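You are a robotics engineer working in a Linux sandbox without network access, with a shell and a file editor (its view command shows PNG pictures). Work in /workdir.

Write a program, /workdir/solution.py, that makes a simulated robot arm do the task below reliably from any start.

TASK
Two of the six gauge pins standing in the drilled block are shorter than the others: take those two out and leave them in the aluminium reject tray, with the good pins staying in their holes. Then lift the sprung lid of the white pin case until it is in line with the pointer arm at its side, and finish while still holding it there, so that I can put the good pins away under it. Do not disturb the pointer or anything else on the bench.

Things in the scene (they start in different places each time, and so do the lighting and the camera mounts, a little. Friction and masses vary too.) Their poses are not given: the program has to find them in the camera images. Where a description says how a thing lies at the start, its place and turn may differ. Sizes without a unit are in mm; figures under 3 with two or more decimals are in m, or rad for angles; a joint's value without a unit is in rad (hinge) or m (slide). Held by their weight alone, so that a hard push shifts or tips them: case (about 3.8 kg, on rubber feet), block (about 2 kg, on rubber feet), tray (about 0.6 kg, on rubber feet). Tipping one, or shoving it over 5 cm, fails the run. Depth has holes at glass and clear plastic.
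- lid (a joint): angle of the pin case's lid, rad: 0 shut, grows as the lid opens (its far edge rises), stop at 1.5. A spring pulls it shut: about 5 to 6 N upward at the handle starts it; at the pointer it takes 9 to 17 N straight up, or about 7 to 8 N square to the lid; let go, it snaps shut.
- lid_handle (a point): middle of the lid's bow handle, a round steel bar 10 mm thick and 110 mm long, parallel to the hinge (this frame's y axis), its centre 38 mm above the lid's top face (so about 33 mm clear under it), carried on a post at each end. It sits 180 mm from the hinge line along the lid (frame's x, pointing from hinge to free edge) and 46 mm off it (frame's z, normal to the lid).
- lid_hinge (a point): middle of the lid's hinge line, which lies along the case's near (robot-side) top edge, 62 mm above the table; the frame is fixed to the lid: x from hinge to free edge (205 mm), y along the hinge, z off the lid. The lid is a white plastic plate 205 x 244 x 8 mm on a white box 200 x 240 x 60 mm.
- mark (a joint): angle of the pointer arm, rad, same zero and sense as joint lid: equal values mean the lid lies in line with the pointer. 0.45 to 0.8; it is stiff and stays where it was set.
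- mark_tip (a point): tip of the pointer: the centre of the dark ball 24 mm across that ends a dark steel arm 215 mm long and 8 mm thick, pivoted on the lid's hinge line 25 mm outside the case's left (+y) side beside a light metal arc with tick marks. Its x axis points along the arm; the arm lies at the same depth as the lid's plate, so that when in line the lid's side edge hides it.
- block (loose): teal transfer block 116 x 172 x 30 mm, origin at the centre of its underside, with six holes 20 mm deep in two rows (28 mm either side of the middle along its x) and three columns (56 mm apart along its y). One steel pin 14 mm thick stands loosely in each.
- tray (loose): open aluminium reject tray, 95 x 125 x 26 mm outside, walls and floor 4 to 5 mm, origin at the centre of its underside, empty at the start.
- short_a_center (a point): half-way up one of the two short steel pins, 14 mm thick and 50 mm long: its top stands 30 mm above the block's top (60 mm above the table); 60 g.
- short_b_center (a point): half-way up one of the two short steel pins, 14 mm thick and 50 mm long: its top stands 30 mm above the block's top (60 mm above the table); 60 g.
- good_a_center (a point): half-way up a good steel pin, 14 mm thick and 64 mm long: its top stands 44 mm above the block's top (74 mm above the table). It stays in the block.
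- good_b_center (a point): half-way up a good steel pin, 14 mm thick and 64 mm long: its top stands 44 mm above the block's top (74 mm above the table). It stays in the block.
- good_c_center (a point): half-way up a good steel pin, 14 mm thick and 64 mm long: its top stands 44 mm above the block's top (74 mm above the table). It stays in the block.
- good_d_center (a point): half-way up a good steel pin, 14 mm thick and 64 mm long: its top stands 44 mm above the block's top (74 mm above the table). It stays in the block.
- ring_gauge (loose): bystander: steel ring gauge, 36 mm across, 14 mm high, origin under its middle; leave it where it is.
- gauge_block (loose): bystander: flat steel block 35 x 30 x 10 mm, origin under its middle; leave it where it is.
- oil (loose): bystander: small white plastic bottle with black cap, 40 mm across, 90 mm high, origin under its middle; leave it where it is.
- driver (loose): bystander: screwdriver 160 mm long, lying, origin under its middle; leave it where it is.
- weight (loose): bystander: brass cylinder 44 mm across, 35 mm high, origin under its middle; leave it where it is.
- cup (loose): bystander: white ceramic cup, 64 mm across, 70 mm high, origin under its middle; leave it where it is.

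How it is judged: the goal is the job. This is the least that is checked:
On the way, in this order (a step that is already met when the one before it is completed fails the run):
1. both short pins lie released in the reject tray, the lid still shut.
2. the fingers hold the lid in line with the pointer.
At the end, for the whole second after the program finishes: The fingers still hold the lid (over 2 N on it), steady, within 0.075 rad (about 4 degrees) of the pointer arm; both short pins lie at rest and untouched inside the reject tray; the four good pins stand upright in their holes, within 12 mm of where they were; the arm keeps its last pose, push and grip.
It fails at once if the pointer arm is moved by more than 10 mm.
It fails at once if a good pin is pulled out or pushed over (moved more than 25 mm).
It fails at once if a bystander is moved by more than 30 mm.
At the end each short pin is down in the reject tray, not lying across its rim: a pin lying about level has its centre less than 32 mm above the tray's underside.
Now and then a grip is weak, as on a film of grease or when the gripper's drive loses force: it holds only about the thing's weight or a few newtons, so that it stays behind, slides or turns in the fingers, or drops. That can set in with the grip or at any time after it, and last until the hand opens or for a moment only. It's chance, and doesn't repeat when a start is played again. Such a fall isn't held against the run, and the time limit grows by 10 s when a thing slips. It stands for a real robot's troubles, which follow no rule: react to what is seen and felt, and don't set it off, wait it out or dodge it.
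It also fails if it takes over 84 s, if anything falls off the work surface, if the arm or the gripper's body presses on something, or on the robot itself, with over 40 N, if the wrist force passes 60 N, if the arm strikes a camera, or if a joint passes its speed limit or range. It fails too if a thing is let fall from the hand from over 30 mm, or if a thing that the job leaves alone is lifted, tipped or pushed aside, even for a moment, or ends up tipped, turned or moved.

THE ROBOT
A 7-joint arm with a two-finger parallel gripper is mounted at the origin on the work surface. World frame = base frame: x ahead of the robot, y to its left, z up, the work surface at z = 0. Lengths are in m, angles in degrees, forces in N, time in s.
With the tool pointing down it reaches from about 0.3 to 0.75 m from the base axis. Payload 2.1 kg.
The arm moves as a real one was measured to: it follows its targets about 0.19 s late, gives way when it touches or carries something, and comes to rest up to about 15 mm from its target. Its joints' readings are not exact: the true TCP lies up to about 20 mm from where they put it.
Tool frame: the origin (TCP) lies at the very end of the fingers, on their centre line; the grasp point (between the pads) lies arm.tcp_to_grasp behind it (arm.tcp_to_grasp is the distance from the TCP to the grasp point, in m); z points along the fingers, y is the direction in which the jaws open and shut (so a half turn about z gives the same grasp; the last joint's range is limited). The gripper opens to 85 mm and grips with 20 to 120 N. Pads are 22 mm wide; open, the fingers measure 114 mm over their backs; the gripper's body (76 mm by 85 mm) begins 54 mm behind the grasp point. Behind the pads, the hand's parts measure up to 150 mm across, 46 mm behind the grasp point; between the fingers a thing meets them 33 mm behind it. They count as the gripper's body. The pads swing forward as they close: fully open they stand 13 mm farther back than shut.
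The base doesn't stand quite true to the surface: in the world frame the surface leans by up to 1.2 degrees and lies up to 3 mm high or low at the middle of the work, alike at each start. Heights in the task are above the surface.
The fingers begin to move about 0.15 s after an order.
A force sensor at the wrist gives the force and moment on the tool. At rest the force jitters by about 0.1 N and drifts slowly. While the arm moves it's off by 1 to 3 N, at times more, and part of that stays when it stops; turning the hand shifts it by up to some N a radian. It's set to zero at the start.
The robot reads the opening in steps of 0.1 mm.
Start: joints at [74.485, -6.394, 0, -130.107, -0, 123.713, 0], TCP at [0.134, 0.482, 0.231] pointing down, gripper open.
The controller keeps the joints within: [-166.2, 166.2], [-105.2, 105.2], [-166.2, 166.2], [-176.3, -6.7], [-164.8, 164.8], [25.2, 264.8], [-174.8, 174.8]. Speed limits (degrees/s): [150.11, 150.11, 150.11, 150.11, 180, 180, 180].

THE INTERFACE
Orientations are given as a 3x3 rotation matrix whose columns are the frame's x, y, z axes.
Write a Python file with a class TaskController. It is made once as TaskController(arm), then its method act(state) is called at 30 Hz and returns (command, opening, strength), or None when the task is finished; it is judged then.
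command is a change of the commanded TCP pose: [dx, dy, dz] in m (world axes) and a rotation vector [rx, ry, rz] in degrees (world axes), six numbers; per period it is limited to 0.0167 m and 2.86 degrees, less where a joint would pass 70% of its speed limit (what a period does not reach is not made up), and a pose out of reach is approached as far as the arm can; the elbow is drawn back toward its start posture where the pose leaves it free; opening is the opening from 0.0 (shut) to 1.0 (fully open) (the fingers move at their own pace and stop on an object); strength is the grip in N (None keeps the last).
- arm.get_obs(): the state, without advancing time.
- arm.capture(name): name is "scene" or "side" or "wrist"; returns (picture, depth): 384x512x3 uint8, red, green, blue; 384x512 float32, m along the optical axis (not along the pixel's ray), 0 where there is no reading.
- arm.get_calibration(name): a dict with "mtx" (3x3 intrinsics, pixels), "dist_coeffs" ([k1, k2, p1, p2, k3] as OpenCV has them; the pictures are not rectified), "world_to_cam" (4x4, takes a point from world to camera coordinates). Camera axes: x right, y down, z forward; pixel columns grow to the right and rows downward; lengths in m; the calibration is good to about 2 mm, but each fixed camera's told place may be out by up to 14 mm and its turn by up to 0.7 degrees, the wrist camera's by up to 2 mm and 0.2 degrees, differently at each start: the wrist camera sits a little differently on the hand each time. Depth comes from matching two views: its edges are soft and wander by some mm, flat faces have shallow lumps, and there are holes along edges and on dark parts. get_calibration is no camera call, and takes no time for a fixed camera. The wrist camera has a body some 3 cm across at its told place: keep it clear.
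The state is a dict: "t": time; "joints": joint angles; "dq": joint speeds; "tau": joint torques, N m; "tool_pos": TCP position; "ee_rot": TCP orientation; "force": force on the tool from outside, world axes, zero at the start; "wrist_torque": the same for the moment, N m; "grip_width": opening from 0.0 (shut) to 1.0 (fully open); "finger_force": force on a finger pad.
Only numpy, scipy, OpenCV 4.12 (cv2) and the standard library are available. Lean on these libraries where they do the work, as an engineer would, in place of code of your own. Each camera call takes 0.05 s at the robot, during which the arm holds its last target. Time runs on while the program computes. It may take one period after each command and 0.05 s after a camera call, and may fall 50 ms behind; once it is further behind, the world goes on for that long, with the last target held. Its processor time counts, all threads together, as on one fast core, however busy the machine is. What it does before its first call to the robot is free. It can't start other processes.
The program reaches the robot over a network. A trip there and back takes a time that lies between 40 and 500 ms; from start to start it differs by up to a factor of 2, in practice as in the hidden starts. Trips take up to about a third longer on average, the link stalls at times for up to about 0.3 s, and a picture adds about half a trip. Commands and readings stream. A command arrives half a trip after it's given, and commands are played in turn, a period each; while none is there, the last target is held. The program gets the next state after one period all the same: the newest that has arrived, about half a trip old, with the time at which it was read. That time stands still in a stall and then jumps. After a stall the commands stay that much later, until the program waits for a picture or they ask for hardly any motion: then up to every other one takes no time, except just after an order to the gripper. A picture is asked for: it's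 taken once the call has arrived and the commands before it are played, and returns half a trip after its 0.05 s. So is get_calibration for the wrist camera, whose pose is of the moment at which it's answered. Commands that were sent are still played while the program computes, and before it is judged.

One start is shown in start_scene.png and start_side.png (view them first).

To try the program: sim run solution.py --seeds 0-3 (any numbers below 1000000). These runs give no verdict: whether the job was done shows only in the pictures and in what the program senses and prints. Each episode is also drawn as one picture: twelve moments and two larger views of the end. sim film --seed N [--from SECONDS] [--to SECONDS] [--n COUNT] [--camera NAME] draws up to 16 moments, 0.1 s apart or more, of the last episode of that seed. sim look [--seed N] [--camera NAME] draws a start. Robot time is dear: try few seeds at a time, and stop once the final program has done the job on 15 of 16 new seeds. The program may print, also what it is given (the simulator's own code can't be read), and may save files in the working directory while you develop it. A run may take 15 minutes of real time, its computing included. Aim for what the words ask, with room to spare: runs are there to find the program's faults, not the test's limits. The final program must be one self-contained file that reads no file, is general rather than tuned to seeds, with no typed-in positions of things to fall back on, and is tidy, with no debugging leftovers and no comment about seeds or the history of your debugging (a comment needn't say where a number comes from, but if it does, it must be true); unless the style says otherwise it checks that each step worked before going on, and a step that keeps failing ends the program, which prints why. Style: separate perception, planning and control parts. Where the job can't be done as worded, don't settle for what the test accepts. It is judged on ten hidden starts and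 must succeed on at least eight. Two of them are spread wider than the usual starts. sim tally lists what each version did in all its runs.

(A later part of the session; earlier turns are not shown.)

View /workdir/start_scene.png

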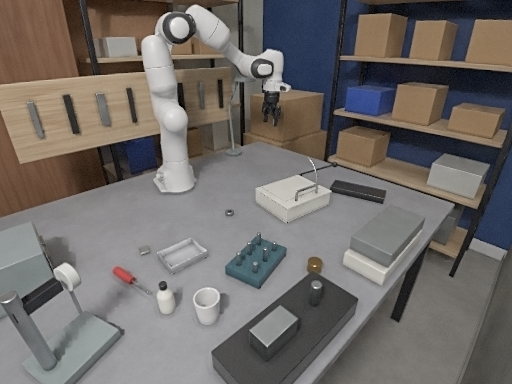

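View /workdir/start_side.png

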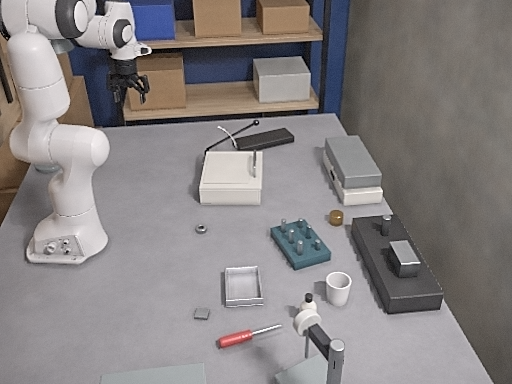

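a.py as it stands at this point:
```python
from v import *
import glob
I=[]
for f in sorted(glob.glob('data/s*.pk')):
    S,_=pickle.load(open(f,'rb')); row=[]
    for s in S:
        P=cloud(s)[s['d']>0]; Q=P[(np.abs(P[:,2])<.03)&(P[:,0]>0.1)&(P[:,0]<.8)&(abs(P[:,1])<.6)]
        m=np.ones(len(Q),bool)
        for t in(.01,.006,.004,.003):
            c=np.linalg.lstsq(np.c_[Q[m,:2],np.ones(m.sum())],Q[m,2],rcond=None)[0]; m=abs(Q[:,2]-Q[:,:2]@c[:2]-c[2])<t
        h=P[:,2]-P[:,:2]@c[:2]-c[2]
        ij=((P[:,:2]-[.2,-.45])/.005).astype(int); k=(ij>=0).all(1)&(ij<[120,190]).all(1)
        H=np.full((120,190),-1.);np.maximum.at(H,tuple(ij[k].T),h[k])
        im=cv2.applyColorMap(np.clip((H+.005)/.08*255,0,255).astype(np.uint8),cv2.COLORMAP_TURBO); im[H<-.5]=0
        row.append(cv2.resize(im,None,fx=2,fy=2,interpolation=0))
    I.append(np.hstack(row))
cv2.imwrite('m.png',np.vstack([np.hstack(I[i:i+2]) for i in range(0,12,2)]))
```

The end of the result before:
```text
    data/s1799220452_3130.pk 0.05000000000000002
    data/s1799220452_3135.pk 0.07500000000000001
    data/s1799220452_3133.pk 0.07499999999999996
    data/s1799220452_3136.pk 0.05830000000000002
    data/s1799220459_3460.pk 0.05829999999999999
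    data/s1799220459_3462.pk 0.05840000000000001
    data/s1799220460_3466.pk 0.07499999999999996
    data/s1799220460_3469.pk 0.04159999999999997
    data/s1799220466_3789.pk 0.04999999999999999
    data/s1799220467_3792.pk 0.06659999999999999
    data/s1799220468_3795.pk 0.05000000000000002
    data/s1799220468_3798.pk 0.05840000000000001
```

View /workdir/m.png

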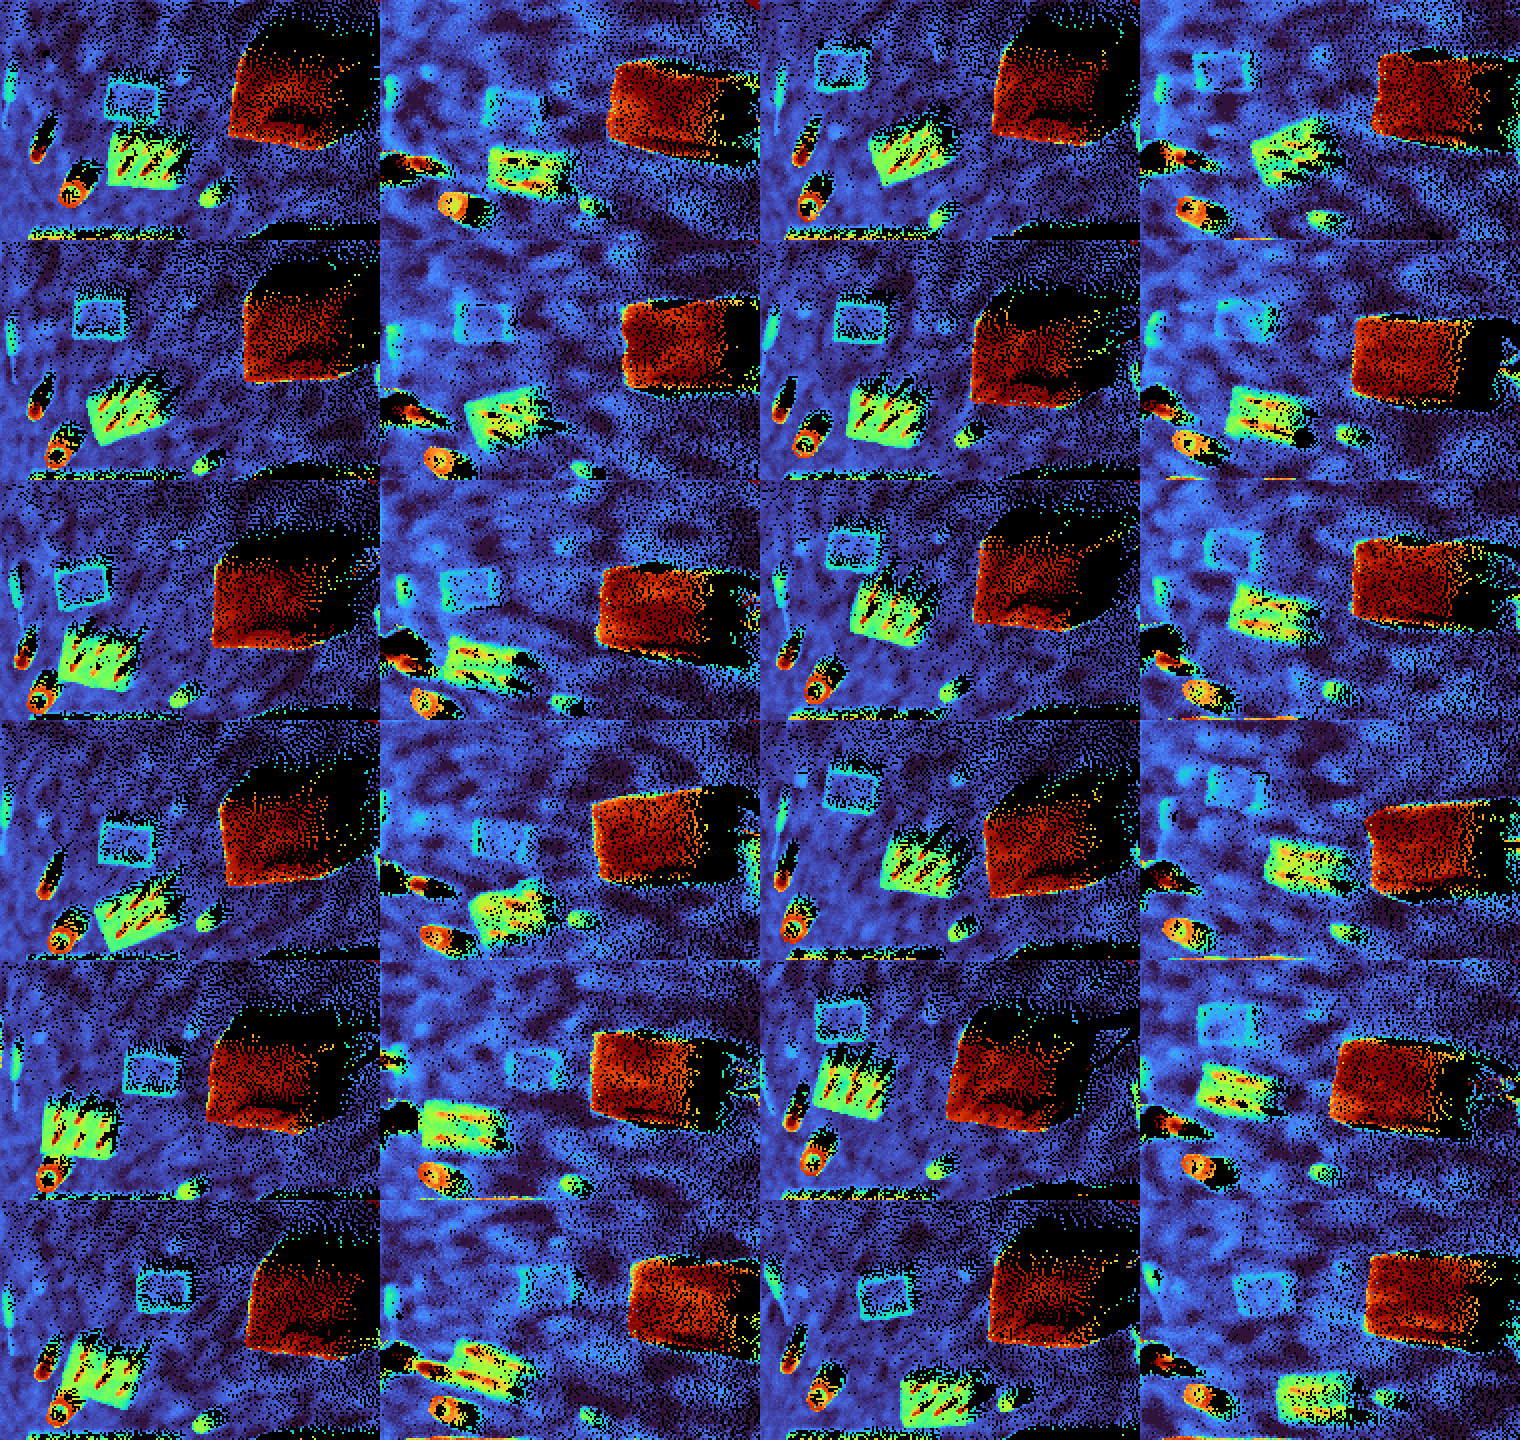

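```bash
cd /workdir; cat > part1.py <<'E'
"""Put the two short gauge pins in the reject tray, then hold the case lid in line with the pointer.

Perception turns pictures into poses, planning turns poses into hand poses, and control moves
the arm and checks each step. Lengths are in m, angles in rad, forces in N.
"Bench coordinates" are (x, y, h): the place on the work surface and the height above it.
"""
from collections import deque
from dataclasses import dataclass
from itertools import product

import cv2
import numpy as np
from scipy import ndimage
from scipy.spatial import cKDTree
from scipy.spatial.transform import Rotation

cv2.setNumThreads(1)

BLOCK_SIZE, BLOCK_TOP = (0.116, 0.172), 0.030
HOLES = np.array(list(product((-0.028, 0.028), (-0.056, 0.0, 0.056))))
PIN_RADIUS, PIN_LENGTH = 0.007, 0.050
SHORT_TOP, GOOD_TOP = 0.060, 0.074
TRAY_SIZE, TRAY_RIM, TRAY_WALL = (0.095, 0.125), 0.026, 0.0045
LID_SIZE, LID_TOP, HINGE_HEIGHT = (0.205, 0.244), 0.070, 0.062
HANDLE = np.array([0.180, 0.0, 0.046])      # in the lid's frame
HANDLE_RADIUS, HANDLE_LENGTH = 0.005, 0.110
POINTER_Y, POINTER_LENGTH, POINTER_OFFSET = 0.145, 0.215, 0.004
MAX_OPENING = 0.085
UP = np.array([0.0, 0.0, 1.0])


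class Failure(Exception):
    """A step did not work; the message says why."""


def turn(yaw):
    """2-D rotation matrix."""
    return np.array([[np.cos(yaw), -np.sin(yaw)], [np.sin(yaw), np.cos(yaw)]])


def wrap(angle, period=np.pi):
    """The equivalent angle nearest to zero."""
    return (angle + period / 2) % period - period / 2


# ======================================================================================
# Perception
# ======================================================================================

@dataclass
class Pose2:
    """Place and turn of a thing on the bench."""
    xy: np.ndarray
    yaw: float

    def to_local(self, xy):
        return (xy - self.xy) @ turn(self.yaw)

    def to_bench(self, local):
        return self.xy + np.asarray(local) @ turn(self.yaw).T

    def outside(self, xy, size):
        """How far points lie outside a rectangle of this pose (negative inside)."""
        return np.max(np.abs(self.to_local(xy)) - np.array(size) / 2, axis=-1)


class Surface:
    """The work surface z = a x + b y + c, as one picture shows it.

    The arm's readings are off by an amount that changes with its pose, so every picture
    gets a surface of its own.
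    """

    def __init__(self, points):
        low = points[np.abs(points[:, 2]) < 0.05]
        if len(low) < 1500:
            raise Failure("the work surface is not in the picture")
        low = low[::max(1, len(low) // 3000)]
        design = np.c_[low[:, :2], np.ones(len(low))]
        triples = np.random.default_rng(0).integers(len(low), size=(200, 3))
        planes = (np.linalg.pinv(design[triples]) @ low[triples, 2:])[..., 0]
        above = low[:, 2] - planes @ design.T
        score = (np.abs(above) < 0.003).sum(1) - 3 * (above < -0.008).sum(1)
        score[np.hypot(planes[:, 0], planes[:, 1]) > 0.12] = -len(low)
        self.plane = planes[np.argmax(score)]
        for _ in range(3):
            near = np.abs(low[:, 2] - design @ self.plane) < 0.003
            self.plane = np.linalg.lstsq(design[near], low[near, 2], rcond=None)[0]
        self.normal = np.r_[-self.plane[:2], 1.0] / np.linalg.norm(np.r_[self.plane[:2], 1.0])

    def to_bench(self, points):
        height = points @ self.normal - self.plane[2] * self.normal[2]
        return np.c_[points[:, :2] - height[:, None] * self.normal[:2], height]

    def to_world(self, xy, height):
        return np.r_[xy, self.plane @ np.r_[xy, 1.0]] + height * self.normal

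    def axes(self, yaw):
        """World rotation of a frame that stands on the surface with this turn."""
        x = np.r_[turn(yaw)[:, 0], self.plane[:2] @ turn(yaw)[:, 0]]
        x /= np.linalg.norm(x)
        return np.c_[x, np.cross(self.normal, x), self.normal]


class Camera:
    """Turns a camera's pictures into coloured point clouds."""

    def __init__(self, calibration, shape=(384, 512)):
        pixels = np.indices(shape, dtype=np.float32)[::-1].reshape(2, -1).T.reshape(-1, 1, 2)
        rays = cv2.undistortPoints(np.ascontiguousarray(pixels), np.array(calibration["mtx"]),
                                   np.array(calibration["dist_coeffs"]))
        self.rays = np.dstack([rays.reshape(*shape, 2), np.ones(shape, np.float32)])

    def cloud(self, picture, depth, cam_to_world, ignore=None):
        valid = depth > 0 if ignore is None else (depth > 0) & ~ignore
        points = (self.rays[valid] * depth[valid, None]) @ cam_to_world[:3, :3].T + cam_to_world[:3, 3]
        return points, cv2.cvtColor(picture, cv2.COLOR_RGB2HSV)[valid]

    def hand_mask(self, depth, cam_to_tool):
        """The pixels that show the gripper, with their blurred fringe."""
        tool = (self.rays * depth[..., None]) @ cam_to_tool[:3, :3].T + cam_to_tool[:3, 3]
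        hand = (depth > 0) & (tool[..., 2] < 0.003) & (np.abs(tool[..., 0]) < 0.045)
        return cv2.dilate(hand.astype(np.uint8), np.ones((15, 15), np.uint8)) > 0


class View:
    """One picture as coloured points in bench coordinates."""

    def __init__(self, points, hsv):
        self.surface = Surface(points)
        self.points = self.surface.to_bench(points)
        self.xy, self.h = self.points[:, :2], self.points[:, 2]
        self.hsv = hsv

    def teal(self):
        return (np.abs(self.hsv[:, 0].astype(int) - 94) < 14) & (self.hsv[:, 1] > 70)

    def white(self):
        table_value = np.median(self.hsv[np.abs(self.h) < 0.004, 2])
        return (self.hsv[:, 1] < 70) & (self.hsv[:, 2] > 0.9 * table_value)

    def obstacles(self, cell=0.003):
        """A thinned cloud of all that stands on the bench."""
        raised = self.points[self.h > 0.005]
        keys = np.floor(raised / cell).astype(np.int64) @ np.array([1 << 40, 1 << 20, 1])
        return raised[np.unique(keys, return_index=True)[1]]


class Grid:
    """A square raster over part of the bench."""

    def __init__(self, centre, half_width, cell):
        self.corner, self.cell = np.asarray(centre) - half_width, cell
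        self.n = int(round(2 * half_width / cell))

    def mean(self, xy, values, smooth=0.0):
        """Mean value in each cell, and which cells have one."""
        ij = np.floor((xy - self.corner) / self.cell).astype(int)
        inside = ((ij >= 0) & (ij < self.n)).all(1)
        flat = ij[inside] @ [self.n, 1]
        total, count = (np.bincount(flat, w, self.n ** 2).reshape(self.n, self.n).astype(np.float32)
                        for w in (values[inside], None))
        if smooth:
            total, count = (cv2.GaussianBlur(a, (0, 0), smooth / self.cell) for a in (total, count))
        seen = count > 0.05
        return np.where(seen, total / np.maximum(count, 0.05), 0).astype(np.float32), seen

    def to_bench(self, ij):
        return self.corner + (np.asarray(ij) + 0.5) * self.cell


def find_rectangle(xy, size, cell):
    """The patch of points most like a rectangle of this size: its pose and its error in size."""
    if len(xy) < 50:
        return None, np.inf
    grid = Grid(np.median(xy, axis=0), 0.6, cell)
    mask = grid.mean(xy, np.ones(len(xy)))[1].astype(np.uint8)
    mask = cv2.morphologyEx(mask, cv2.MORPH_CLOSE, np.ones((3, 3), np.uint8))
    best = None, np.inf
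    for contour in cv2.findContours(mask, cv2.RETR_EXTERNAL, cv2.CHAIN_APPROX_SIMPLE)[0]:
        centre, sides, degrees = cv2.minAreaRect(contour[:, 0, ::-1].astype(np.float32))
        yaw = np.radians(degrees) + (np.pi / 2 if sides[0] > sides[1] else 0.0)
        error = np.abs(np.sort(sides) * cell - size).max()
        if error < best[1]:
            best = Pose2(grid.to_bench(centre), wrap(yaw)), error
    return best


def match_tray(view, grid, yaws, count=1):
    """The places where the heights look most like the tray's rim, as (pose, score), best first."""
    heights, seen = grid.mean(view.xy, np.clip(view.h, 0, TRAY_RIM), smooth=0.6 * grid.cell)
    heights[~seen] = TRAY_WALL
    reach = int(0.095 / grid.cell)
    offsets = (np.indices((2 * reach + 1,) * 2).transpose(1, 2, 0) - reach) * grid.cell
    scores = []
    for yaw in yaws:
        off_rim = Pose2(np.zeros(2), yaw).outside(offsets, TRAY_SIZE) + TRAY_WALL / 2
        window = (off_rim < 0.016).astype(np.float32)
        shape = np.exp(-0.5 * (off_rim / max(0.004, grid.cell)) ** 2) + 0.25 * (off_rim < 0)
        shape = ((shape - shape[window > 0].mean()) * window).astype(np.float32)
        total, squares = (cv2.filter2D(a, -1, window) for a in (heights, heights ** 2))
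        spread = np.sqrt(np.maximum(squares - total ** 2 / window.sum(), 0.002 ** 2 * window.sum()))
        scores.append(cv2.filter2D(heights, -1, shape) / (spread * np.linalg.norm(shape)))
    best, best_yaw = np.max(scores, axis=0), np.argmax(scores, axis=0)
    peaks = np.argwhere(best == ndimage.maximum_filter(best, reach))
    peaks = sorted(map(tuple, peaks), key=lambda ij: -best[ij])[:count]
    return [(Pose2(grid.to_bench(ij), wrap(yaws[best_yaw[ij]])), best[ij]) for ij in peaks]


def rough_layout(views):
    """Rough places of the block and the case, and likely trays, from the fixed cameras."""
    def best_rectangle(name, select, size, tolerance):
        found = []
        for view in views:
            near = (np.hypot(*view.xy.T) < 0.9) & (view.xy[:, 0] > 0.15)
            found.append(find_rectangle(view.xy[near & select(view)], size, 0.005))
        pose, error = min(found, key=lambda item: item[1])
        if error > tolerance:
            raise Failure(f"the fixed cameras do not show the {name}")
        return pose

    block = best_rectangle("block", lambda v: v.teal() & (np.abs(v.h - BLOCK_TOP) < 0.015), BLOCK_SIZE, 0.06)
    case = best_rectangle("case", lambda v: v.white() & (np.abs(v.h - LID_TOP) < 0.012), LID_SIZE, 0.07)
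    grid, yaws = Grid(block.xy, 0.5, 0.005), np.radians(np.arange(0, 180, 10))
    trays = [found for view in views for found in match_tray(view, grid, yaws, count=4)]
    trays = [pose for pose, _ in sorted(trays, key=lambda item: -item[1])
             if 0.2 < np.hypot(*pose.xy) < 0.8 and block.outside(pose.xy, BLOCK_SIZE) > 0.03]
    return block, case, trays


def find_tray(view, near):
    """The tray in a wrist picture."""
    (rough, _), = match_tray(view, Grid(near, 0.16, 0.004), np.radians(np.arange(0, 180, 6)))
    (tray, score), = match_tray(view, Grid(rough.xy, 0.11, 0.002), rough.yaw + np.radians(np.arange(-6, 7, 1.5)))
    if score < 0.6:
        raise Failure("the tray is not where it was expected")
    return tray


def find_block(view):
    """The block in a wrist picture."""
    block, error = find_rectangle(view.xy[view.teal() & (np.abs(view.h - BLOCK_TOP) < 0.006)], BLOCK_SIZE, 0.002)
    if error > 0.014:
        raise Failure("the block is not wholly in view")
    return block


def pin_top(view, near, radius=0.016):
    """Place and height of the highest thing around a point: the top of a standing pin."""
    around = view.points[(np.linalg.norm(view.xy - near, axis=1) < radius) & (view.h < GOOD_TOP + 0.015)]
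    if len(around) < 40:
        raise Failure("a hole of the block is hidden")
    height = np.sort(around[:, 2])[-max(10, len(around) // 25)]
    return around[around[:, 2] > height - 0.004, :2].mean(0), height


def read_holes(view, block):
    """For each hole, the place of its pin and whether that is 'good', 'short' or 'none'."""
    holes = []
    for hole in block.to_bench(HOLES):
        xy, height = pin_top(view, hole)
        kind = "good" if height > (SHORT_TOP + GOOD_TOP) / 2 - 0.001 else "short" if height > SHORT_TOP - 0.008 else "none"
        holes.append((hole if kind == "none" else xy, kind))
    return holes


def find_handle(view, case):
    """Middle and turn of the shut lid's handle; the turn's x axis points from hinge to free edge."""
    top = HINGE_HEIGHT + HANDLE[2] + HANDLE_RADIUS
    local = case.to_local(view.xy)
    bar = view.xy[(np.abs(view.h - top + 0.004) < 0.010) & (np.abs(local[:, 1]) < 0.095)
                  & (np.abs(local[:, 0] - HANDLE[0] + LID_SIZE[0] / 2) < 0.035)]
    if len(bar) < 60:
        raise Failure("the lid's handle is not in view")
    line = cv2.fitLine(bar.astype(np.float32), cv2.DIST_HUBER, 0.004, 1e-4, 1e-4).ravel()
    pose = Pose2(line[2:].astype(float), case.yaw + wrap(np.arctan2(line[1], line[0]) - np.pi / 2 - case.yaw))
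    ends = np.percentile(pose.to_local(bar)[:, 1], [1, 99])
    return Pose2(pose.to_bench([0, ends.mean()]), pose.yaw), ends[1] - ends[0]


def find_case(view):
    """Pose of the shut lid's middle in a wrist picture, x from hinge to free edge."""
    plate = view.white() & (np.abs(view.h - LID_TOP) < 0.004)
    lid, error = find_rectangle(view.xy[plate], LID_SIZE, 0.002)
    if error > 0.05:
        raise Failure("the case is not wholly in view")
    lid.yaw = wrap(lid.yaw, np.pi / 2) if abs(lid.yaw) > np.radians(60) else lid.yaw
    handle, length = find_handle(view, lid)
    if abs(length - HANDLE_LENGTH) > 0.02:
        raise Failure("the lid's handle is not wholly in view")
    yaw = lid.yaw if abs(lid.yaw - handle.yaw) < np.radians(3) else handle.yaw
    return Pose2(Pose2(handle.xy, yaw).to_bench([LID_SIZE[0] / 2 - HANDLE[0], 0]), yaw)


def pointer_angle(view, case):
    """Angle of the pointer arm, from its outer part, which is clear of the scale's arc."""
    x, y = (case.to_local(view.xy) + [LID_SIZE[0] / 2, 0]).T
    z = view.h - HINGE_HEIGHT
    radius, angle = np.hypot(x, z), np.arctan2(z, x)
    arm = ((np.abs(y - POINTER_Y) < 0.014) & (radius > 0.10) & (radius < POINTER_LENGTH - 0.015)
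           & (angle > 0.25) & (angle < 1.1))
    if arm.sum() < 60:
        raise Failure("the pointer is not in view")
    # Blurred edges only ever read low, so each stretch of the arm is taken at its ridge,
    # which lies half the arm's thickness above its axis.
    angle = angle[arm] - (POINTER_OFFSET + 0.004) / radius[arm]
    stretch = (radius[arm] / 0.01).astype(int)
    ridge = np.array([np.percentile(angle[stretch == k], 80) for k in np.unique(stretch)])
    middle = np.median(ridge)
    if np.sum(np.abs(ridge - middle) < 0.025) < 4:
        raise Failure("the pointer does not show as a straight arm")
    return middle


def lid_angle(points, hinge, axes, expected):
    """Angle of the open lid from world points, given the shut lid's hinge frame."""
    x, y, z = ((points - hinge) @ axes).T
    radius = np.hypot(x, z)
    angle = np.arctan2(z, x) - (LID_TOP - HINGE_HEIGHT) / np.maximum(radius, 0.01)
    plate = (np.abs(y) < 0.11) & (radius > 0.08) & (radius < 0.20) & (np.abs(angle - expected) < 0.5)
    if plate.sum() < 500:
        raise Failure("the open lid is not in view")
    plate &= np.abs(angle - np.median(angle[plate])) < 0.05
    line = cv2.fitLine(np.c_[x, z][plate][::10].astype(np.float32), cv2.DIST_HUBER, 0.002, 1e-4, 1e-4).ravel()
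    return np.median(angle[plate]), wrap(np.arctan2(line[1], line[0]))

E
cat > a.py <<'E'
from part1 import *
import glob,pickle,time
np.set_printoptions(precision=4,suppress=True,linewidth=150)
def view(s):
    cam=Camera(s['c']);T=np.linalg.inv(s['c']['world_to_cam']);m=None
    if s['n']=='wrist':
        H=np.eye(4);H[:3,:3]=s['st']['ee_rot'];H[:3,3]=s['st']['tool_pos'];m=cam.hand_mask(s['d'],np.linalg.inv(H)@T)
    return View(*cam.cloud(s['im'],s['d'],T,m))
if __name__=='__main__':
  for f in sorted(glob.glob('data/[sp]*.pk')):
    S,_=pickle.load(open(f,'rb'));t=time.process_time()
    V=[view(s) for s in S[:2]];b,c,T=rough_layout(V)
    print(b,c,[x.xy for x in T[:2]],round(time.process_time()-t,2),[[round(float(q[1]),2) for q in match_tray(v,Grid(b.xy,.5,.005),np.radians(np.arange(0,180,10)),2)] for v in V])
    for s in S[3:8]:
        t=time.process_time();v=view(s);print('  view',round(time.process_time()-t,2))
        for fn in(lambda:find_tray(v,T[0].xy),lambda:(k:=find_block(v),[(k.to_local(pin_top(v,h)[0]),round(pin_top(v,h)[1],4)) for h in k.to_bench(HOLES)]),lambda:(k:=find_case(v),find_handle(v,k),pointer_angle(v,k))):
            try: print('    ',fn())
            except Failure as e: print('     -',e)
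E
OMP_NUM_THREADS=1 python3 a.py
```

```text
Pose2(xy=array([ 0.5615, -0.2506]), yaw=np.float64(-0.06241877015511399)) Pose2(xy=array([0.5636, 0.1335]), yaw=np.float64(0.16514867788729348)) [array([ 0.394 , -0.1631]), array([ 0.404 , -0.1631])] 0.52 [[0.67, 0.38], [0.46, 0.4]]
  view 0.07
     - the tray is not where it was expected
     - the block is not wholly in view
     - the lid's handle is not wholly in view
  view 0.07
     Pose2(xy=array([ 0.411 , -0.1801]), yaw=np.float64(0.0))
     (Pose2(xy=array([ 0.5686, -0.2471]), yaw=np.float64(-0.06053205368084669)), [(array([-0.0302, -0.0532]), np.float64(0.0726)), (array([-0.0299,  0.0044]), np.float64(0.0731)), (array([-0.0292,  0.0587]), np.float64(0.0598)), (array([ 0.0257, -0.0523]), np.float64(0.0729)), (array([ 0.0192, -0.0067]), np.float64(0.0312)), (array([0.0267, 0.0583]), np.float64(0.0595))])
     - the lid's handle is not in view
  view 0.06
     Pose2(xy=array([ 0.413 , -0.1761]), yaw=np.float64(0.0))
     - the block is not wholly in view
     - the case is not wholly in view
  view 0.06
     Pose2(xy=array([ 0.411 , -0.1781]), yaw=np.float64(0.0))
     - the block is not wholly in view
     - the case is not wholly in view
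  view 0.07
     Pose2(xy=array([ 0.411 , -0.1781]), yaw=np.float64(0.02617993877991487))
     - the block is not wholly in view
     - the case is not wholly in view
Traceback (most recent call last):
  File "/workdir/a.py", line 12, in <module>
    V=[view(s) for s in S[:2]];b,c,T=rough_layout(V)
                                     ~~~~~~~~~~~~^^^
  File "/workdir/part1.py", line 222, in rough_layout
    block = best_rectangle("block", lambda v: v.teal() & (np.abs(v.h - BLOCK_TOP) < 0.015), BLOCK_SIZE, 0.06)
  File "/workdir/part1.py", line 219, in best_rectangle
    raise Failure(f"the fixed cameras do not show the {name}")
part1.Failure: the fixed cameras do not show the block
```

```bash
cd /workdir; cat > b.py <<'E'
from a import *
for f in sorted(glob.glob('data/[sp]*.pk')):
    S,_=pickle.load(open(f,'rb'))
    for s in S[:2]+S[4:5]:
        v=view(s); near=(np.hypot(*v.xy.T) < 0.9) & (v.xy[:, 0] > 0.15)
        m=near&(abs(v.h-.03)<.012)&(abs(v.hsv[:,0].astype(int)-94)<20)&(v.hsv[:,1]>40)
        print(s['n'],m.sum(),np.percentile(v.hsv[m],[10,50,90],axis=0).T.astype(int).tolist(),round(find_rectangle(v.xy[near&v.teal()&(abs(v.h-.03)<.015)],BLOCK_SIZE,.005)[1],3),round(find_rectangle(v.xy[near&v.white()&(abs(v.h-.07)<.012)],LID_SIZE,.005)[1],3),np.median(v.hsv[abs(v.h)<.004],0),np.median(v.hsv[(abs(v.h-.07)<.004)&(v.xy[:,0]<.65)&(v.xy[:,0]>.3)&(v.xy[:,1]>0)],0))
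E
OMP_NUM_THREADS=1 python3 b.py
```

```text
scene 473 [[97, 98, 99], [44, 55, 89], [39, 57, 99]] 0.108 0.014 [165.   6. 127.] [ 34.   9. 214.]
side 1481 [[99, 100, 101], [56, 67, 89], [59, 104, 115]] 0.009 0.021 [144.   9. 143.] [ 36.   6. 223.]
wrist 11784 [[96, 97, 98], [71, 82, 89], [71, 89, 96]] 0.006 0.028 [165.   8. 118.] [ 34.  13. 175.]
scene 173 [[97, 98, 99], [42, 47, 56], [65, 73, 94]] inf 0.015 [ 90.   8. 134.] [ 30.   1. 223.]
side 1026 [[99, 100, 101], [48, 58, 84], [66, 125, 134]] 0.074 0.033 [120.   5. 155.] [174.   7. 232.]
wrist 13869 [[96, 97, 98], [70, 79, 85], [63, 90, 95]] 0.007 0.214 [ 90.   4. 125.] [15.  6. 92.]
scene 1193 [[96, 97, 98], [55, 67, 82], [59, 105, 118]] 0.01 0.015 [ 30.   2. 135.] [ 18.   5. 220.]
side 161 [[98, 99, 101], [46, 95, 215], [20, 45, 84]] 0.081 0.023 [105.   4. 142.] [  0.   0. 222.]
scene 1040 [[96, 97, 98], [46, 54, 63], [74, 109, 121]] 0.147 0.008 [ 80.   3. 157.] [ 18.   7. 178.]
side 1319 [[98, 99, 101], [51, 63, 72], [93, 125, 137]] 0.047 0.039 [108.   8. 172.] [150.   4. 196.]
scene 1279 [[95, 96, 97], [54, 68, 82], [57, 99, 109]] 0.015 0.01 [120.   2. 141.] [ 27.  13. 211.]
side 783 [[100, 101, 103], [43, 55, 100], [46, 93, 131]] 0.013 0.016 [120.  11. 149.] [ 23.   4. 211.]
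scene 1013 [[97, 98, 99], [44, 55, 84], [45, 102, 118]] 0.105 0.017 [130.   3. 130.] [ 15.   4. 218.]
side 1303 [[99, 100, 102], [53, 63, 86], [66, 126, 135]] 0.075 0.021 [125.   8. 158.] [140.   3. 237.]
scene 463 [[95, 96, 98], [41, 44, 54], [55, 83, 113]] inf 0.016 [ 40.   5. 146.] [ 17.  10. 182.]
side 1469 [[98, 99, 102], [66, 82, 99], [36, 56, 68]] 0.045 0.016 [120.   3.  92.] [173.   8. 133.]
scene 1124 [[96, 97, 98], [48, 61, 67], [77, 100, 110]] inf 0.017 [150.   5. 139.] [ 12.   6. 202.]
side 1290 [[99, 100, 102], [59, 71, 81], [62, 105, 114]] 0.007 0.028 [125.  11. 143.] [135.   4. 207.]
scene 1369 [[97, 98, 99], [51, 61, 69], [78, 106, 115]] 0.133 0.022 [100.   5. 157.] [ 23.  14. 202.]
side 1355 [[98, 99, 101], [54, 63, 69], [89, 115, 125]] 0.069 0.015 [113.   8. 163.] [ 18.  12. 210.]
scene 747 [[97, 98, 99], [43, 51, 78], [48, 97, 120]] 0.083 0.018 [ 10.   7. 132.] [  9.   8. 219.]
side 984 [[99, 100, 101], [42, 49, 55], [79, 127, 136]] inf 0.028 [170.   6. 157.] [175.   7. 226.]
scene 253 [[98, 99, 102], [41, 45, 56], [55, 82, 107]] inf 0.015 [135.   4. 135.] [  8.   6. 212.]
side 1775 [[99, 100, 102], [52, 60, 67], [63, 98, 105]] 0.105 0.017 [120.   8. 132.] [150.   3. 196.]
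scene 1244 [[97, 98, 99], [49, 62, 82], [54, 106, 116]] 0.058 0.014 [ 30.   5. 153.] [ 19.  11. 198.]
side 1365 [[99, 100, 100], [47, 54, 59], [100, 123, 131]] inf 0.02 [ 90.   2. 162.] [ 15.   7. 213.]
scene 1490 [[95, 96, 97], [54, 64, 78], [69, 105, 116]] 0.053 0.017 [ 75.   6. 145.] [ 24.   7. 183.]
side 1289 [[98, 98, 99], [67, 79, 87], [77, 96, 104]] 0.043 0.026 [100.  10. 130.] [  0.   1. 174.]
scene 1088 [[97, 98, 99], [45, 52, 83], [58, 109, 121]] 0.076 0.018 [105.   3. 140.] [  0.   5. 213.]
side 993 [[98, 99, 100], [43, 51, 91], [49, 103, 116]] 0.074 0.038 [110.   5. 139.] [165.   4. 201.]
```

```bash
cd /workdir; python3 - <<'E'
s=open('part1.py').read()
s=s.replace("- 94) < 14) & (self.hsv[:, 1] > 70)","- 97) < 13) & (self.hsv[:, 1] > 24)")
s=s.replace("> 0.9 * table_value","> 0.75 * table_value")
s=s.replace("def find_rectangle(xy, size, cell):","def find_rectangle(xy, size, cell, thin=0.0):")
s=s.replace('''like a rectangle of this size: its pose and its error in size."""''','''like a rectangle of this size: its pose and its error in size.

    Parts narrower than `thin` are left out.
    """''')
s=s.replace("""    best = None, np.inf
""","""    if thin:
        disc = cv2.getStructuringElement(cv2.MORPH_ELLIPSE, (int(thin / cell) | 1,) * 2)
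        mask = cv2.morphologyEx(mask, cv2.MORPH_OPEN, disc)
    best = None, np.inf
""")
s=s.replace("view.xy[view.teal() & (np.abs(view.h - BLOCK_TOP) < 0.006)], BLOCK_SIZE, 0.002)","view.xy[np.abs(view.h - BLOCK_TOP) < 0.005], BLOCK_SIZE, 0.002, thin=0.012)")
s=s.replace("""    plate = view.white() & (np.abs(view.h - LID_TOP) < 0.004)
    lid, error = find_rectangle(view.xy[plate], LID_SIZE, 0.002)""","""    lid, error = find_rectangle(view.xy[np.abs(view.h - LID_TOP) < 0.004], LID_SIZE, 0.002, thin=0.025)""")
open('part1.py','w').write(s)
E
OMP_NUM_THREADS=1 python3 a.py | sed 's/np.float64//g; s/array//g'; cat > b.py <<'E'
from a import *
for f in sorted(glob.glob('data/p*.pk')):
    S,_=pickle.load(open(f,'rb'));v=view(S[3])
    lid,e=find_rectangle(v.xy[np.abs(v.h - LID_TOP) < 0.004], LID_SIZE, 0.002, thin=0.025);print(lid,e,find_handle(v,lid))
    l=lid.to_local(v.xy);im=np.zeros((700,1400,3),np.uint8)
    m=(abs(l)<.17).all(1)&(v.h>.04)
    col=cv2.applyColorMap(np.clip((v.h[m]-.05)/.1*255,0,255).astype(np.uint8),cv2.COLORMAP_TURBO)[:,0]
    im[(l[m,0]*2000+350).astype(int),(l[m,1]*2000+350).astype(int)]=col
    m=(abs(l[:,0])<.17)&(v.h>0.02)&(l[:,1]>.128)&(l[:,1]<.165)
    im[(690-v.h[m]*2000).astype(int),(l[m,0]*2000+1050).astype(int)]=255
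    cv2.imwrite('m%s.png'%f[-4],cv2.dilate(im,np.ones((2,2))))
cv2.imwrite('m.png',np.vstack([cv2.imread('m5.png'),cv2.imread('m6.png')]))
E
python3 b.py
```

View /workdir/m.png

```text
Pose2(xy=([ 0.5574, -0.2406]), yaw=(0.0)) Pose2(xy=([0.5645, 0.1345]), yaw=(0.16514867788729348)) [([ 0.3949, -0.1631]), ([ 0.3999, -0.1631])] 0.56 [[0.68, 0.41], [0.46, 0.39]]
  view 0.08
     - the tray is not where it was expected
     - the block is not wholly in view
     - the lid's handle is not wholly in view
  view 0.07
     Pose2(xy=([ 0.4119, -0.1801]), yaw=(0.0))
     (Pose2(xy=([ 0.5686, -0.2455]), yaw=(-0.0665682414495663)), [(([-0.0298, -0.055 ]), (0.0726)), (([-0.0298,  0.0026]), (0.0731)), (([-0.0294,  0.057 ]), (0.0597)), (([ 0.026 , -0.0537]), (0.0729)), (([ 0.0193, -0.0075]), (0.0312)), (([0.0265, 0.0569]), (0.0595))])
     - the lid's handle is not in view
  view 0.06
     Pose2(xy=([ 0.4119, -0.1761]), yaw=(0.0))
     - the block is not wholly in view
     - the case is not wholly in view
  view 0.07
     Pose2(xy=([ 0.4119, -0.1781]), yaw=(0.0))
     - the block is not wholly in view
     - the case is not wholly in view
  view 0.07
     Pose2(xy=([ 0.4119, -0.1781]), yaw=(0.02617993877991487))
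     - the block is not wholly in view
     - the case is not wholly in view
Pose2(xy=([ 0.5501, -0.0032]), yaw=(0.07677188517247413)) Pose2(xy=([0.4667, 0.3194]), yaw=(-0.16514874446632088)) [([ 0.3926, -0.1057]), ([ 0.3976, -0.1057])] 0.47 [[0.67, 0.41], [0.45, 0.4]]
  view 0.07
     - the tray is not where it was expected
     - the block is not wholly in view
     (Pose2(xy=([0.4902, 0.3086]), yaw=(-0.1869793417119725)), (Pose2(xy=([0.5664, 0.2942]), yaw=(-0.1927891969680786)), (0.11626389373491178)), (0.696225860151021))
  view 0.07
     Pose2(xy=([ 0.4196, -0.1267]), yaw=(-0.20943951023931895))
     (Pose2(xy=([ 0.5689, -0.0157]), yaw=(0.1243550004878402)), [(([-0.0299, -0.0564]), (0.074)), (([-0.0294, -0.0008]), (0.0604)), (([-0.0319,  0.0544]), (0.0594)), (([ 0.025 , -0.0553]), (0.0734)), (([ 0.0259, -0.0013]), (0.074)), (([0.0244, 0.0509]), (0.0689))])
     - the case is not wholly in view
  view 0.07
     Pose2(xy=([ 0.4196, -0.1227]), yaw=(-0.18325957145940408))
     - a hole of the block is hidden
     - the case is not wholly in view
  view 0.07
     Pose2(xy=([ 0.4196, -0.1247]), yaw=(-0.23561944901923382))
     - the block is not wholly in view
     - the case is not wholly in view
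  view 0.05
     Pose2(xy=([ 0.4196, -0.1247]), yaw=(-0.18325957145940408))
     - the block is not wholly in view
     - the case is not wholly in view
Pose2(xy=([ 0.6061, -0.0888]), yaw=(-0.09495167971541285)) Pose2(xy=([0.4569, 0.2588]), yaw=(-0.17073525748497964)) [([ 0.4486, -0.1163]), ([0.1136, 0.4087])] 0.43 [[0.61, 0.4], [0.47, 0.44]]
Pose2(xy=([ 0.5794, -0.0768]), yaw=(0.3529903844497475)) Pose2(xy=([0.4436, 0.2621]), yaw=(-0.1106571396119369)) [([ 0.3669, -0.2443]), ([ 0.3769, -0.2393])] 0.49 [[0.63, 0.41], [0.51, 0.37]]
Pose2(xy=([ 0.6259, -0.133 ]), yaw=(0.33473684531174897)) Pose2(xy=([0.447 , 0.2857]), yaw=(0.0)) [([ 0.3884, -0.1955]), ([ 0.4084, -0.1905])] 0.34 [[0.71, 0.4], [0.52, 0.34]]
Pose2(xy=([ 0.6423, -0.1431]), yaw=(-0.1882215732024406)) Pose2(xy=([0.5087, 0.2109]), yaw=(-0.07130746976741698)) [([ 0.3998, -0.1956]), ([ 0.3998, -0.1906])] 0.55 [[0.73, 0.36], [0.4, 0.36]]
Pose2(xy=([ 0.6608, -0.2058]), yaw=(-0.1973954973674905)) Pose2(xy=([0.514 , 0.2156]), yaw=(-0.02940329580529255)) [([ 0.4583, -0.2433]), ([ 0.4733, -0.2233])] 0.42 [[0.71, 0.37], [0.54, 0.35]]
Pose2(xy=([ 0.5358, -0.1254]), yaw=(-0.2782996681230081)) Pose2(xy=([0.4666, 0.2214]), yaw=(-0.10487701478202904)) [([ 0.3683, -0.2129]), ([ 0.3783, -0.2129])] 0.47 [[0.67, 0.38], [0.6, 0.38]]
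Pose2(xy=([ 0.6903, -0.1107]), yaw=(0.3708913210594196)) Pose2(xy=([0.4894, 0.2155]), yaw=(0.1566018782246863)) [([ 0.5078, -0.1282]), ([ 0.5028, -0.1432])] 0.44 [[0.64, 0.38], [0.39, 0.37]]
Pose2(xy=([ 0.5722, -0.0551]), yaw=(-0.1899883142695984)) Pose2(xy=([0.5259, 0.2451]), yaw=(0.1243550004878402)) [([ 0.3747, -0.2176]), ([ 0.3747, -0.2076])] 0.37 [[0.63, 0.42], [0.45, 0.41]]
Pose2(xy=([ 0.6307, -0.2744]), yaw=(0.0)) Pose2(xy=([0.498 , 0.2088]), yaw=(-0.09495167971541285)) [([ 0.4782, -0.0669]), ([ 0.4732, -0.0619])] 0.45 [[0.67, 0.39], [0.55, 0.36]]
Pose2(xy=([ 0.5233, -0.2211]), yaw=(-0.24497859603810035)) Pose2(xy=([0.5089, 0.1562]), yaw=(-0.16514874446632088)) [([ 0.3458, -0.2436]), ([ 0.3608, -0.2286])] 0.44 [[0.7, 0.34], [0.59, 0.38]]
Pose2(xy=([ 0.6236, -0.1916]), yaw=(-0.2984989460429315)) Pose2(xy=([0.4798, 0.3032]), yaw=(-0.11942892645238512)) [([ 0.4211, -0.0341]), ([ 0.4161, -0.0291])] 0.52 [[0.75, 0.34], [0.46, 0.38]]
Pose2(xy=([ 0.7058, -0.0061]), yaw=(0.0906598874278306)) Pose2(xy=([0.457 , 0.2556]), yaw=(-0.08090403759746234)) [([ 0.4383, -0.1336]), ([ 0.4333, -0.1386])] 0.53 [[0.7, 0.41], [0.59, 0.39]]
Pose2(xy=array([0.5783, 0.128 ]), yaw=np.float64(0.15160548841407495)) 0.0011554107666015834 (Pose2(xy=array([0.6497, 0.1729]), yaw=np.float64(0.24353185494477358)), np.float64(0.046312826657679516))
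Pose2(xy=array([0.4901, 0.3078]), yaw=np.float64(-0.1869793417119725)) 0.0020301971435547073 (Pose2(xy=array([0.5664, 0.2942]), yaw=np.float64(-0.1927891969680786)), np.float64(0.11626389373491178))
```

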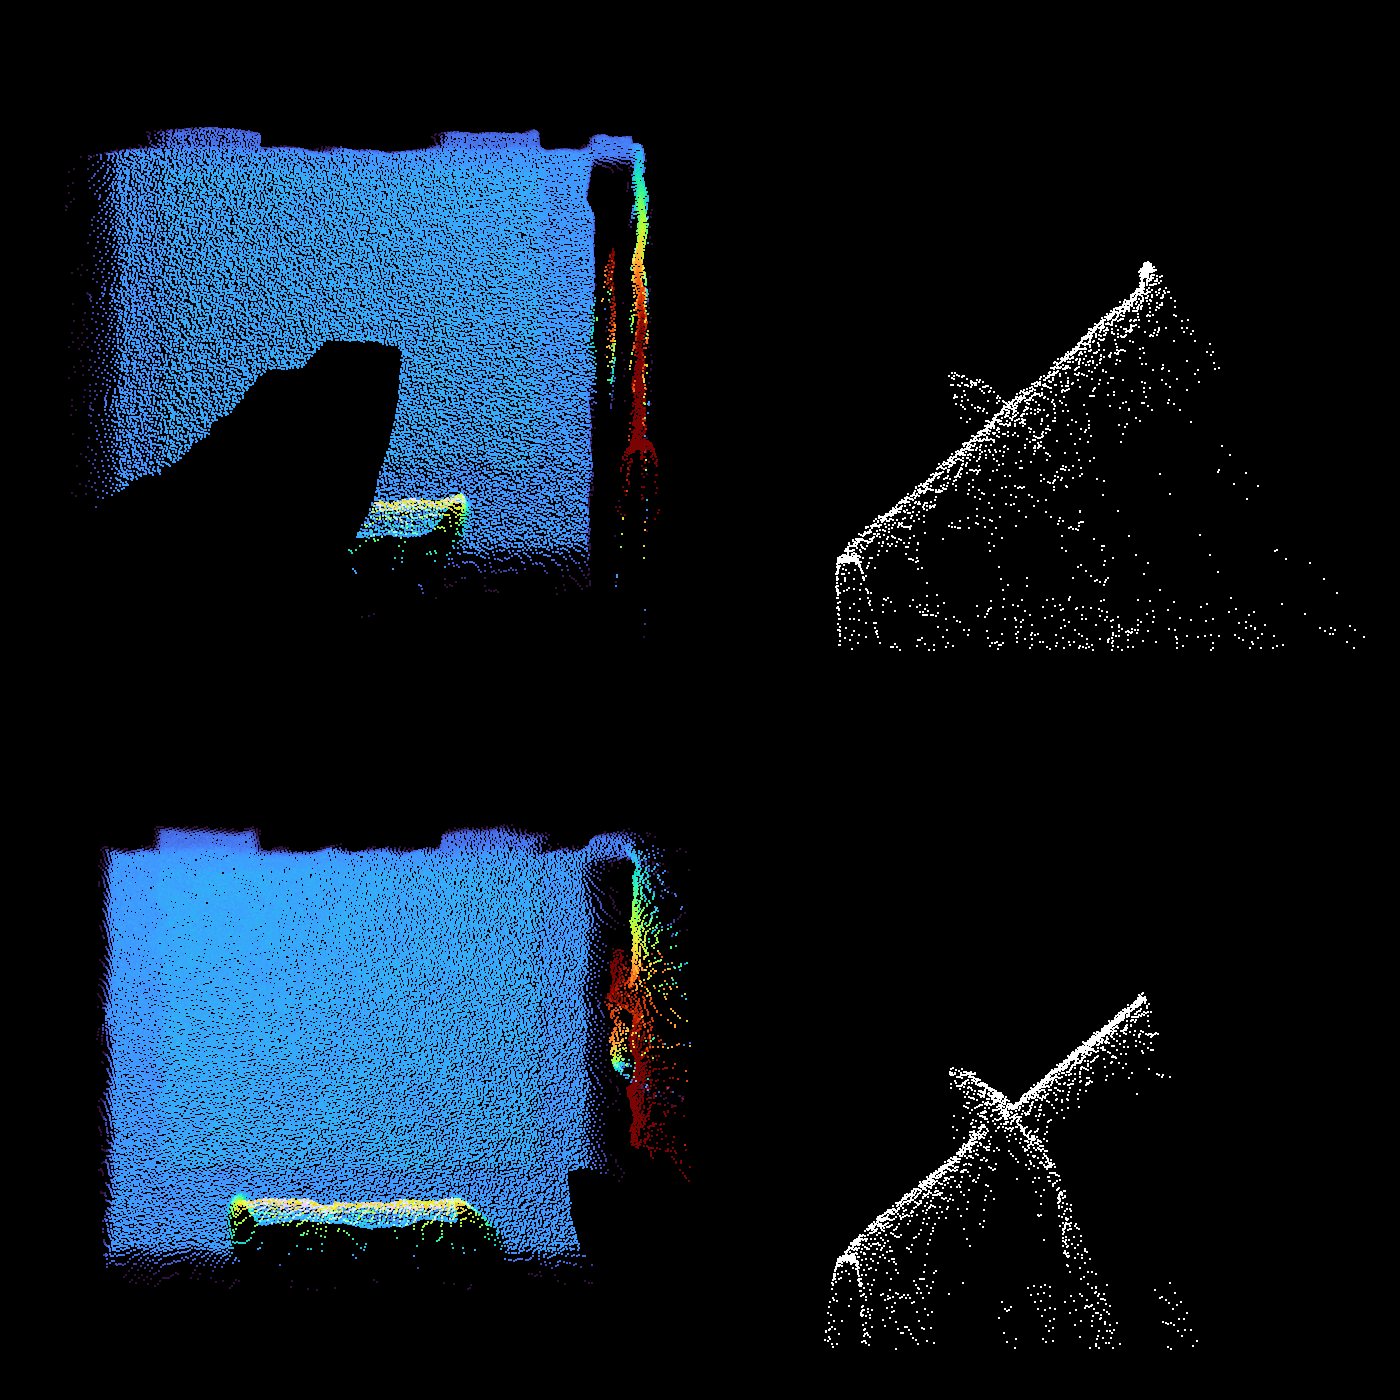

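```bash
cd /workdir; cat > b.py <<'E'
from a import *
S,_=pickle.load(open(sorted(glob.glob('data/p*.pk'))[0],'rb'))
for s in S[5:8]:
    cam=Camera(s['c']);H=np.eye(4);H[:3,:3]=s['st']['ee_rot'];H[:3,3]=s['st']['tool_pos'];T=np.linalg.inv(s['c']['world_to_cam']@H)
    P,hsv=cam.cloud(s['im'],s['d'],T);P=P[(P[:,2]<.01)&(hsv[:,2]<90)]*1000
    print(s['st']['grip_width']*85)
    for z in range(4,-70,-6):
        m=(P[:,2]<z)&(P[:,2]>z-6)
        if m.sum()>20 and (P[m,1]>0).any() and (P[m,1]<0).any(): print(z,m.sum(),np.percentile(P[m,0],[3,97]).round(),np.percentile(P[m&(P[:,1]>0),1],[3,97]).round(),np.percentile(P[m&(P[:,1]<0),1],[3,97]).round())
E
python3 b.py
```

```text
85.00497658079624
4 39 [ 2. 39.] [ 50. 103.] [-71. -46.]
-2 59 [-3. 35.] [ 48. 114.] [-65. -44.]
-8 134 [-6. 29.] [46. 82.] [-62. -42.]
-14 303 [-10.  24.] [45. 67.] [-58. -40.]
-20 744 [-11.  17.] [44. 66.] [-56. -40.]
-26 981 [-11.  14.] [44. 63.] [-56. -39.]
-32 1187 [-11.  11.] [44. 64.] [-56. -39.]
-38 1188 [-11.   8.] [45. 62.] [-54. -40.]
-44 1126 [-11.   6.] [44. 70.] [-58. -40.]
-50 1163 [-12.   0.] [44. 73.] [-55. -39.]
-56 1698 [-14.  -6.] [43. 70.] [-58. -37.]
-62 3652 [-13.  -4.] [42. 70.] [-55. -36.]
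-68 1872 [-17.  -6.] [35. 69.] [-48. -29.]
34.059718969555036
4 85 [-7. 24.] [20. 42.] [-42. -15.]
-2 155 [-10.  30.] [20. 66.] [-34. -15.]
-8 377 [-11.  16.] [20. 62.] [-30. -14.]
-14 655 [-11.  12.] [20. 58.] [-29. -14.]
-20 713 [-11.  13.] [20. 57.] [-29. -14.]
-26 727 [-12.   7.] [20. 56.] [-29. -14.]
-32 832 [-12.  11.] [20. 60.] [-35. -14.]
-38 1080 [-12.   8.] [20. 56.] [-45. -15.]
-44 1844 [-14.   2.] [20. 53.] [-49. -16.]
-50 3254 [-14.  -0.] [21. 52.] [-47. -15.]
-56 5062 [-13.   2.] [21. 52.] [-48. -15.]
-62 2550 [-17.  -6.] [18. 57.] [-51. -13.]
-68 3726 [-18. -10.] [17. 57.] [-50. -12.]
0.0
4 37 [-8. 50.] [ 1. 86.] [-47.  -1.]
-2 88 [-11.  44.] [ 0. 84.] [-46.  -0.]
-8 305 [-12.  16.] [ 0. 22.] [-33.  -0.]
-14 569 [-12.  12.] [ 0. 37.] [-32.  -0.]
-20 594 [-12.  12.] [ 0. 25.] [-41.  -0.]
-26 609 [-11.  20.] [ 0. 51.] [-40.  -0.]
-32 591 [-12.  15.] [ 0. 49.] [-39.  -0.]
-38 1187 [-13.  11.] [ 1. 38.] [-38.  -0.]
-44 2013 [-14.   7.] [ 0. 41.] [-33.  -0.]
-50 3533 [-14.   4.] [ 5. 39.] [-32.  -0.]
-56 4998 [-13.   1.] [ 7. 41.] [-36.  -1.]
-62 3296 [-17.  -7.] [ 7. 48.] [-42.  -1.]
-68 4650 [-18. -10.] [ 7. 50.] [-45.  -2.]
```

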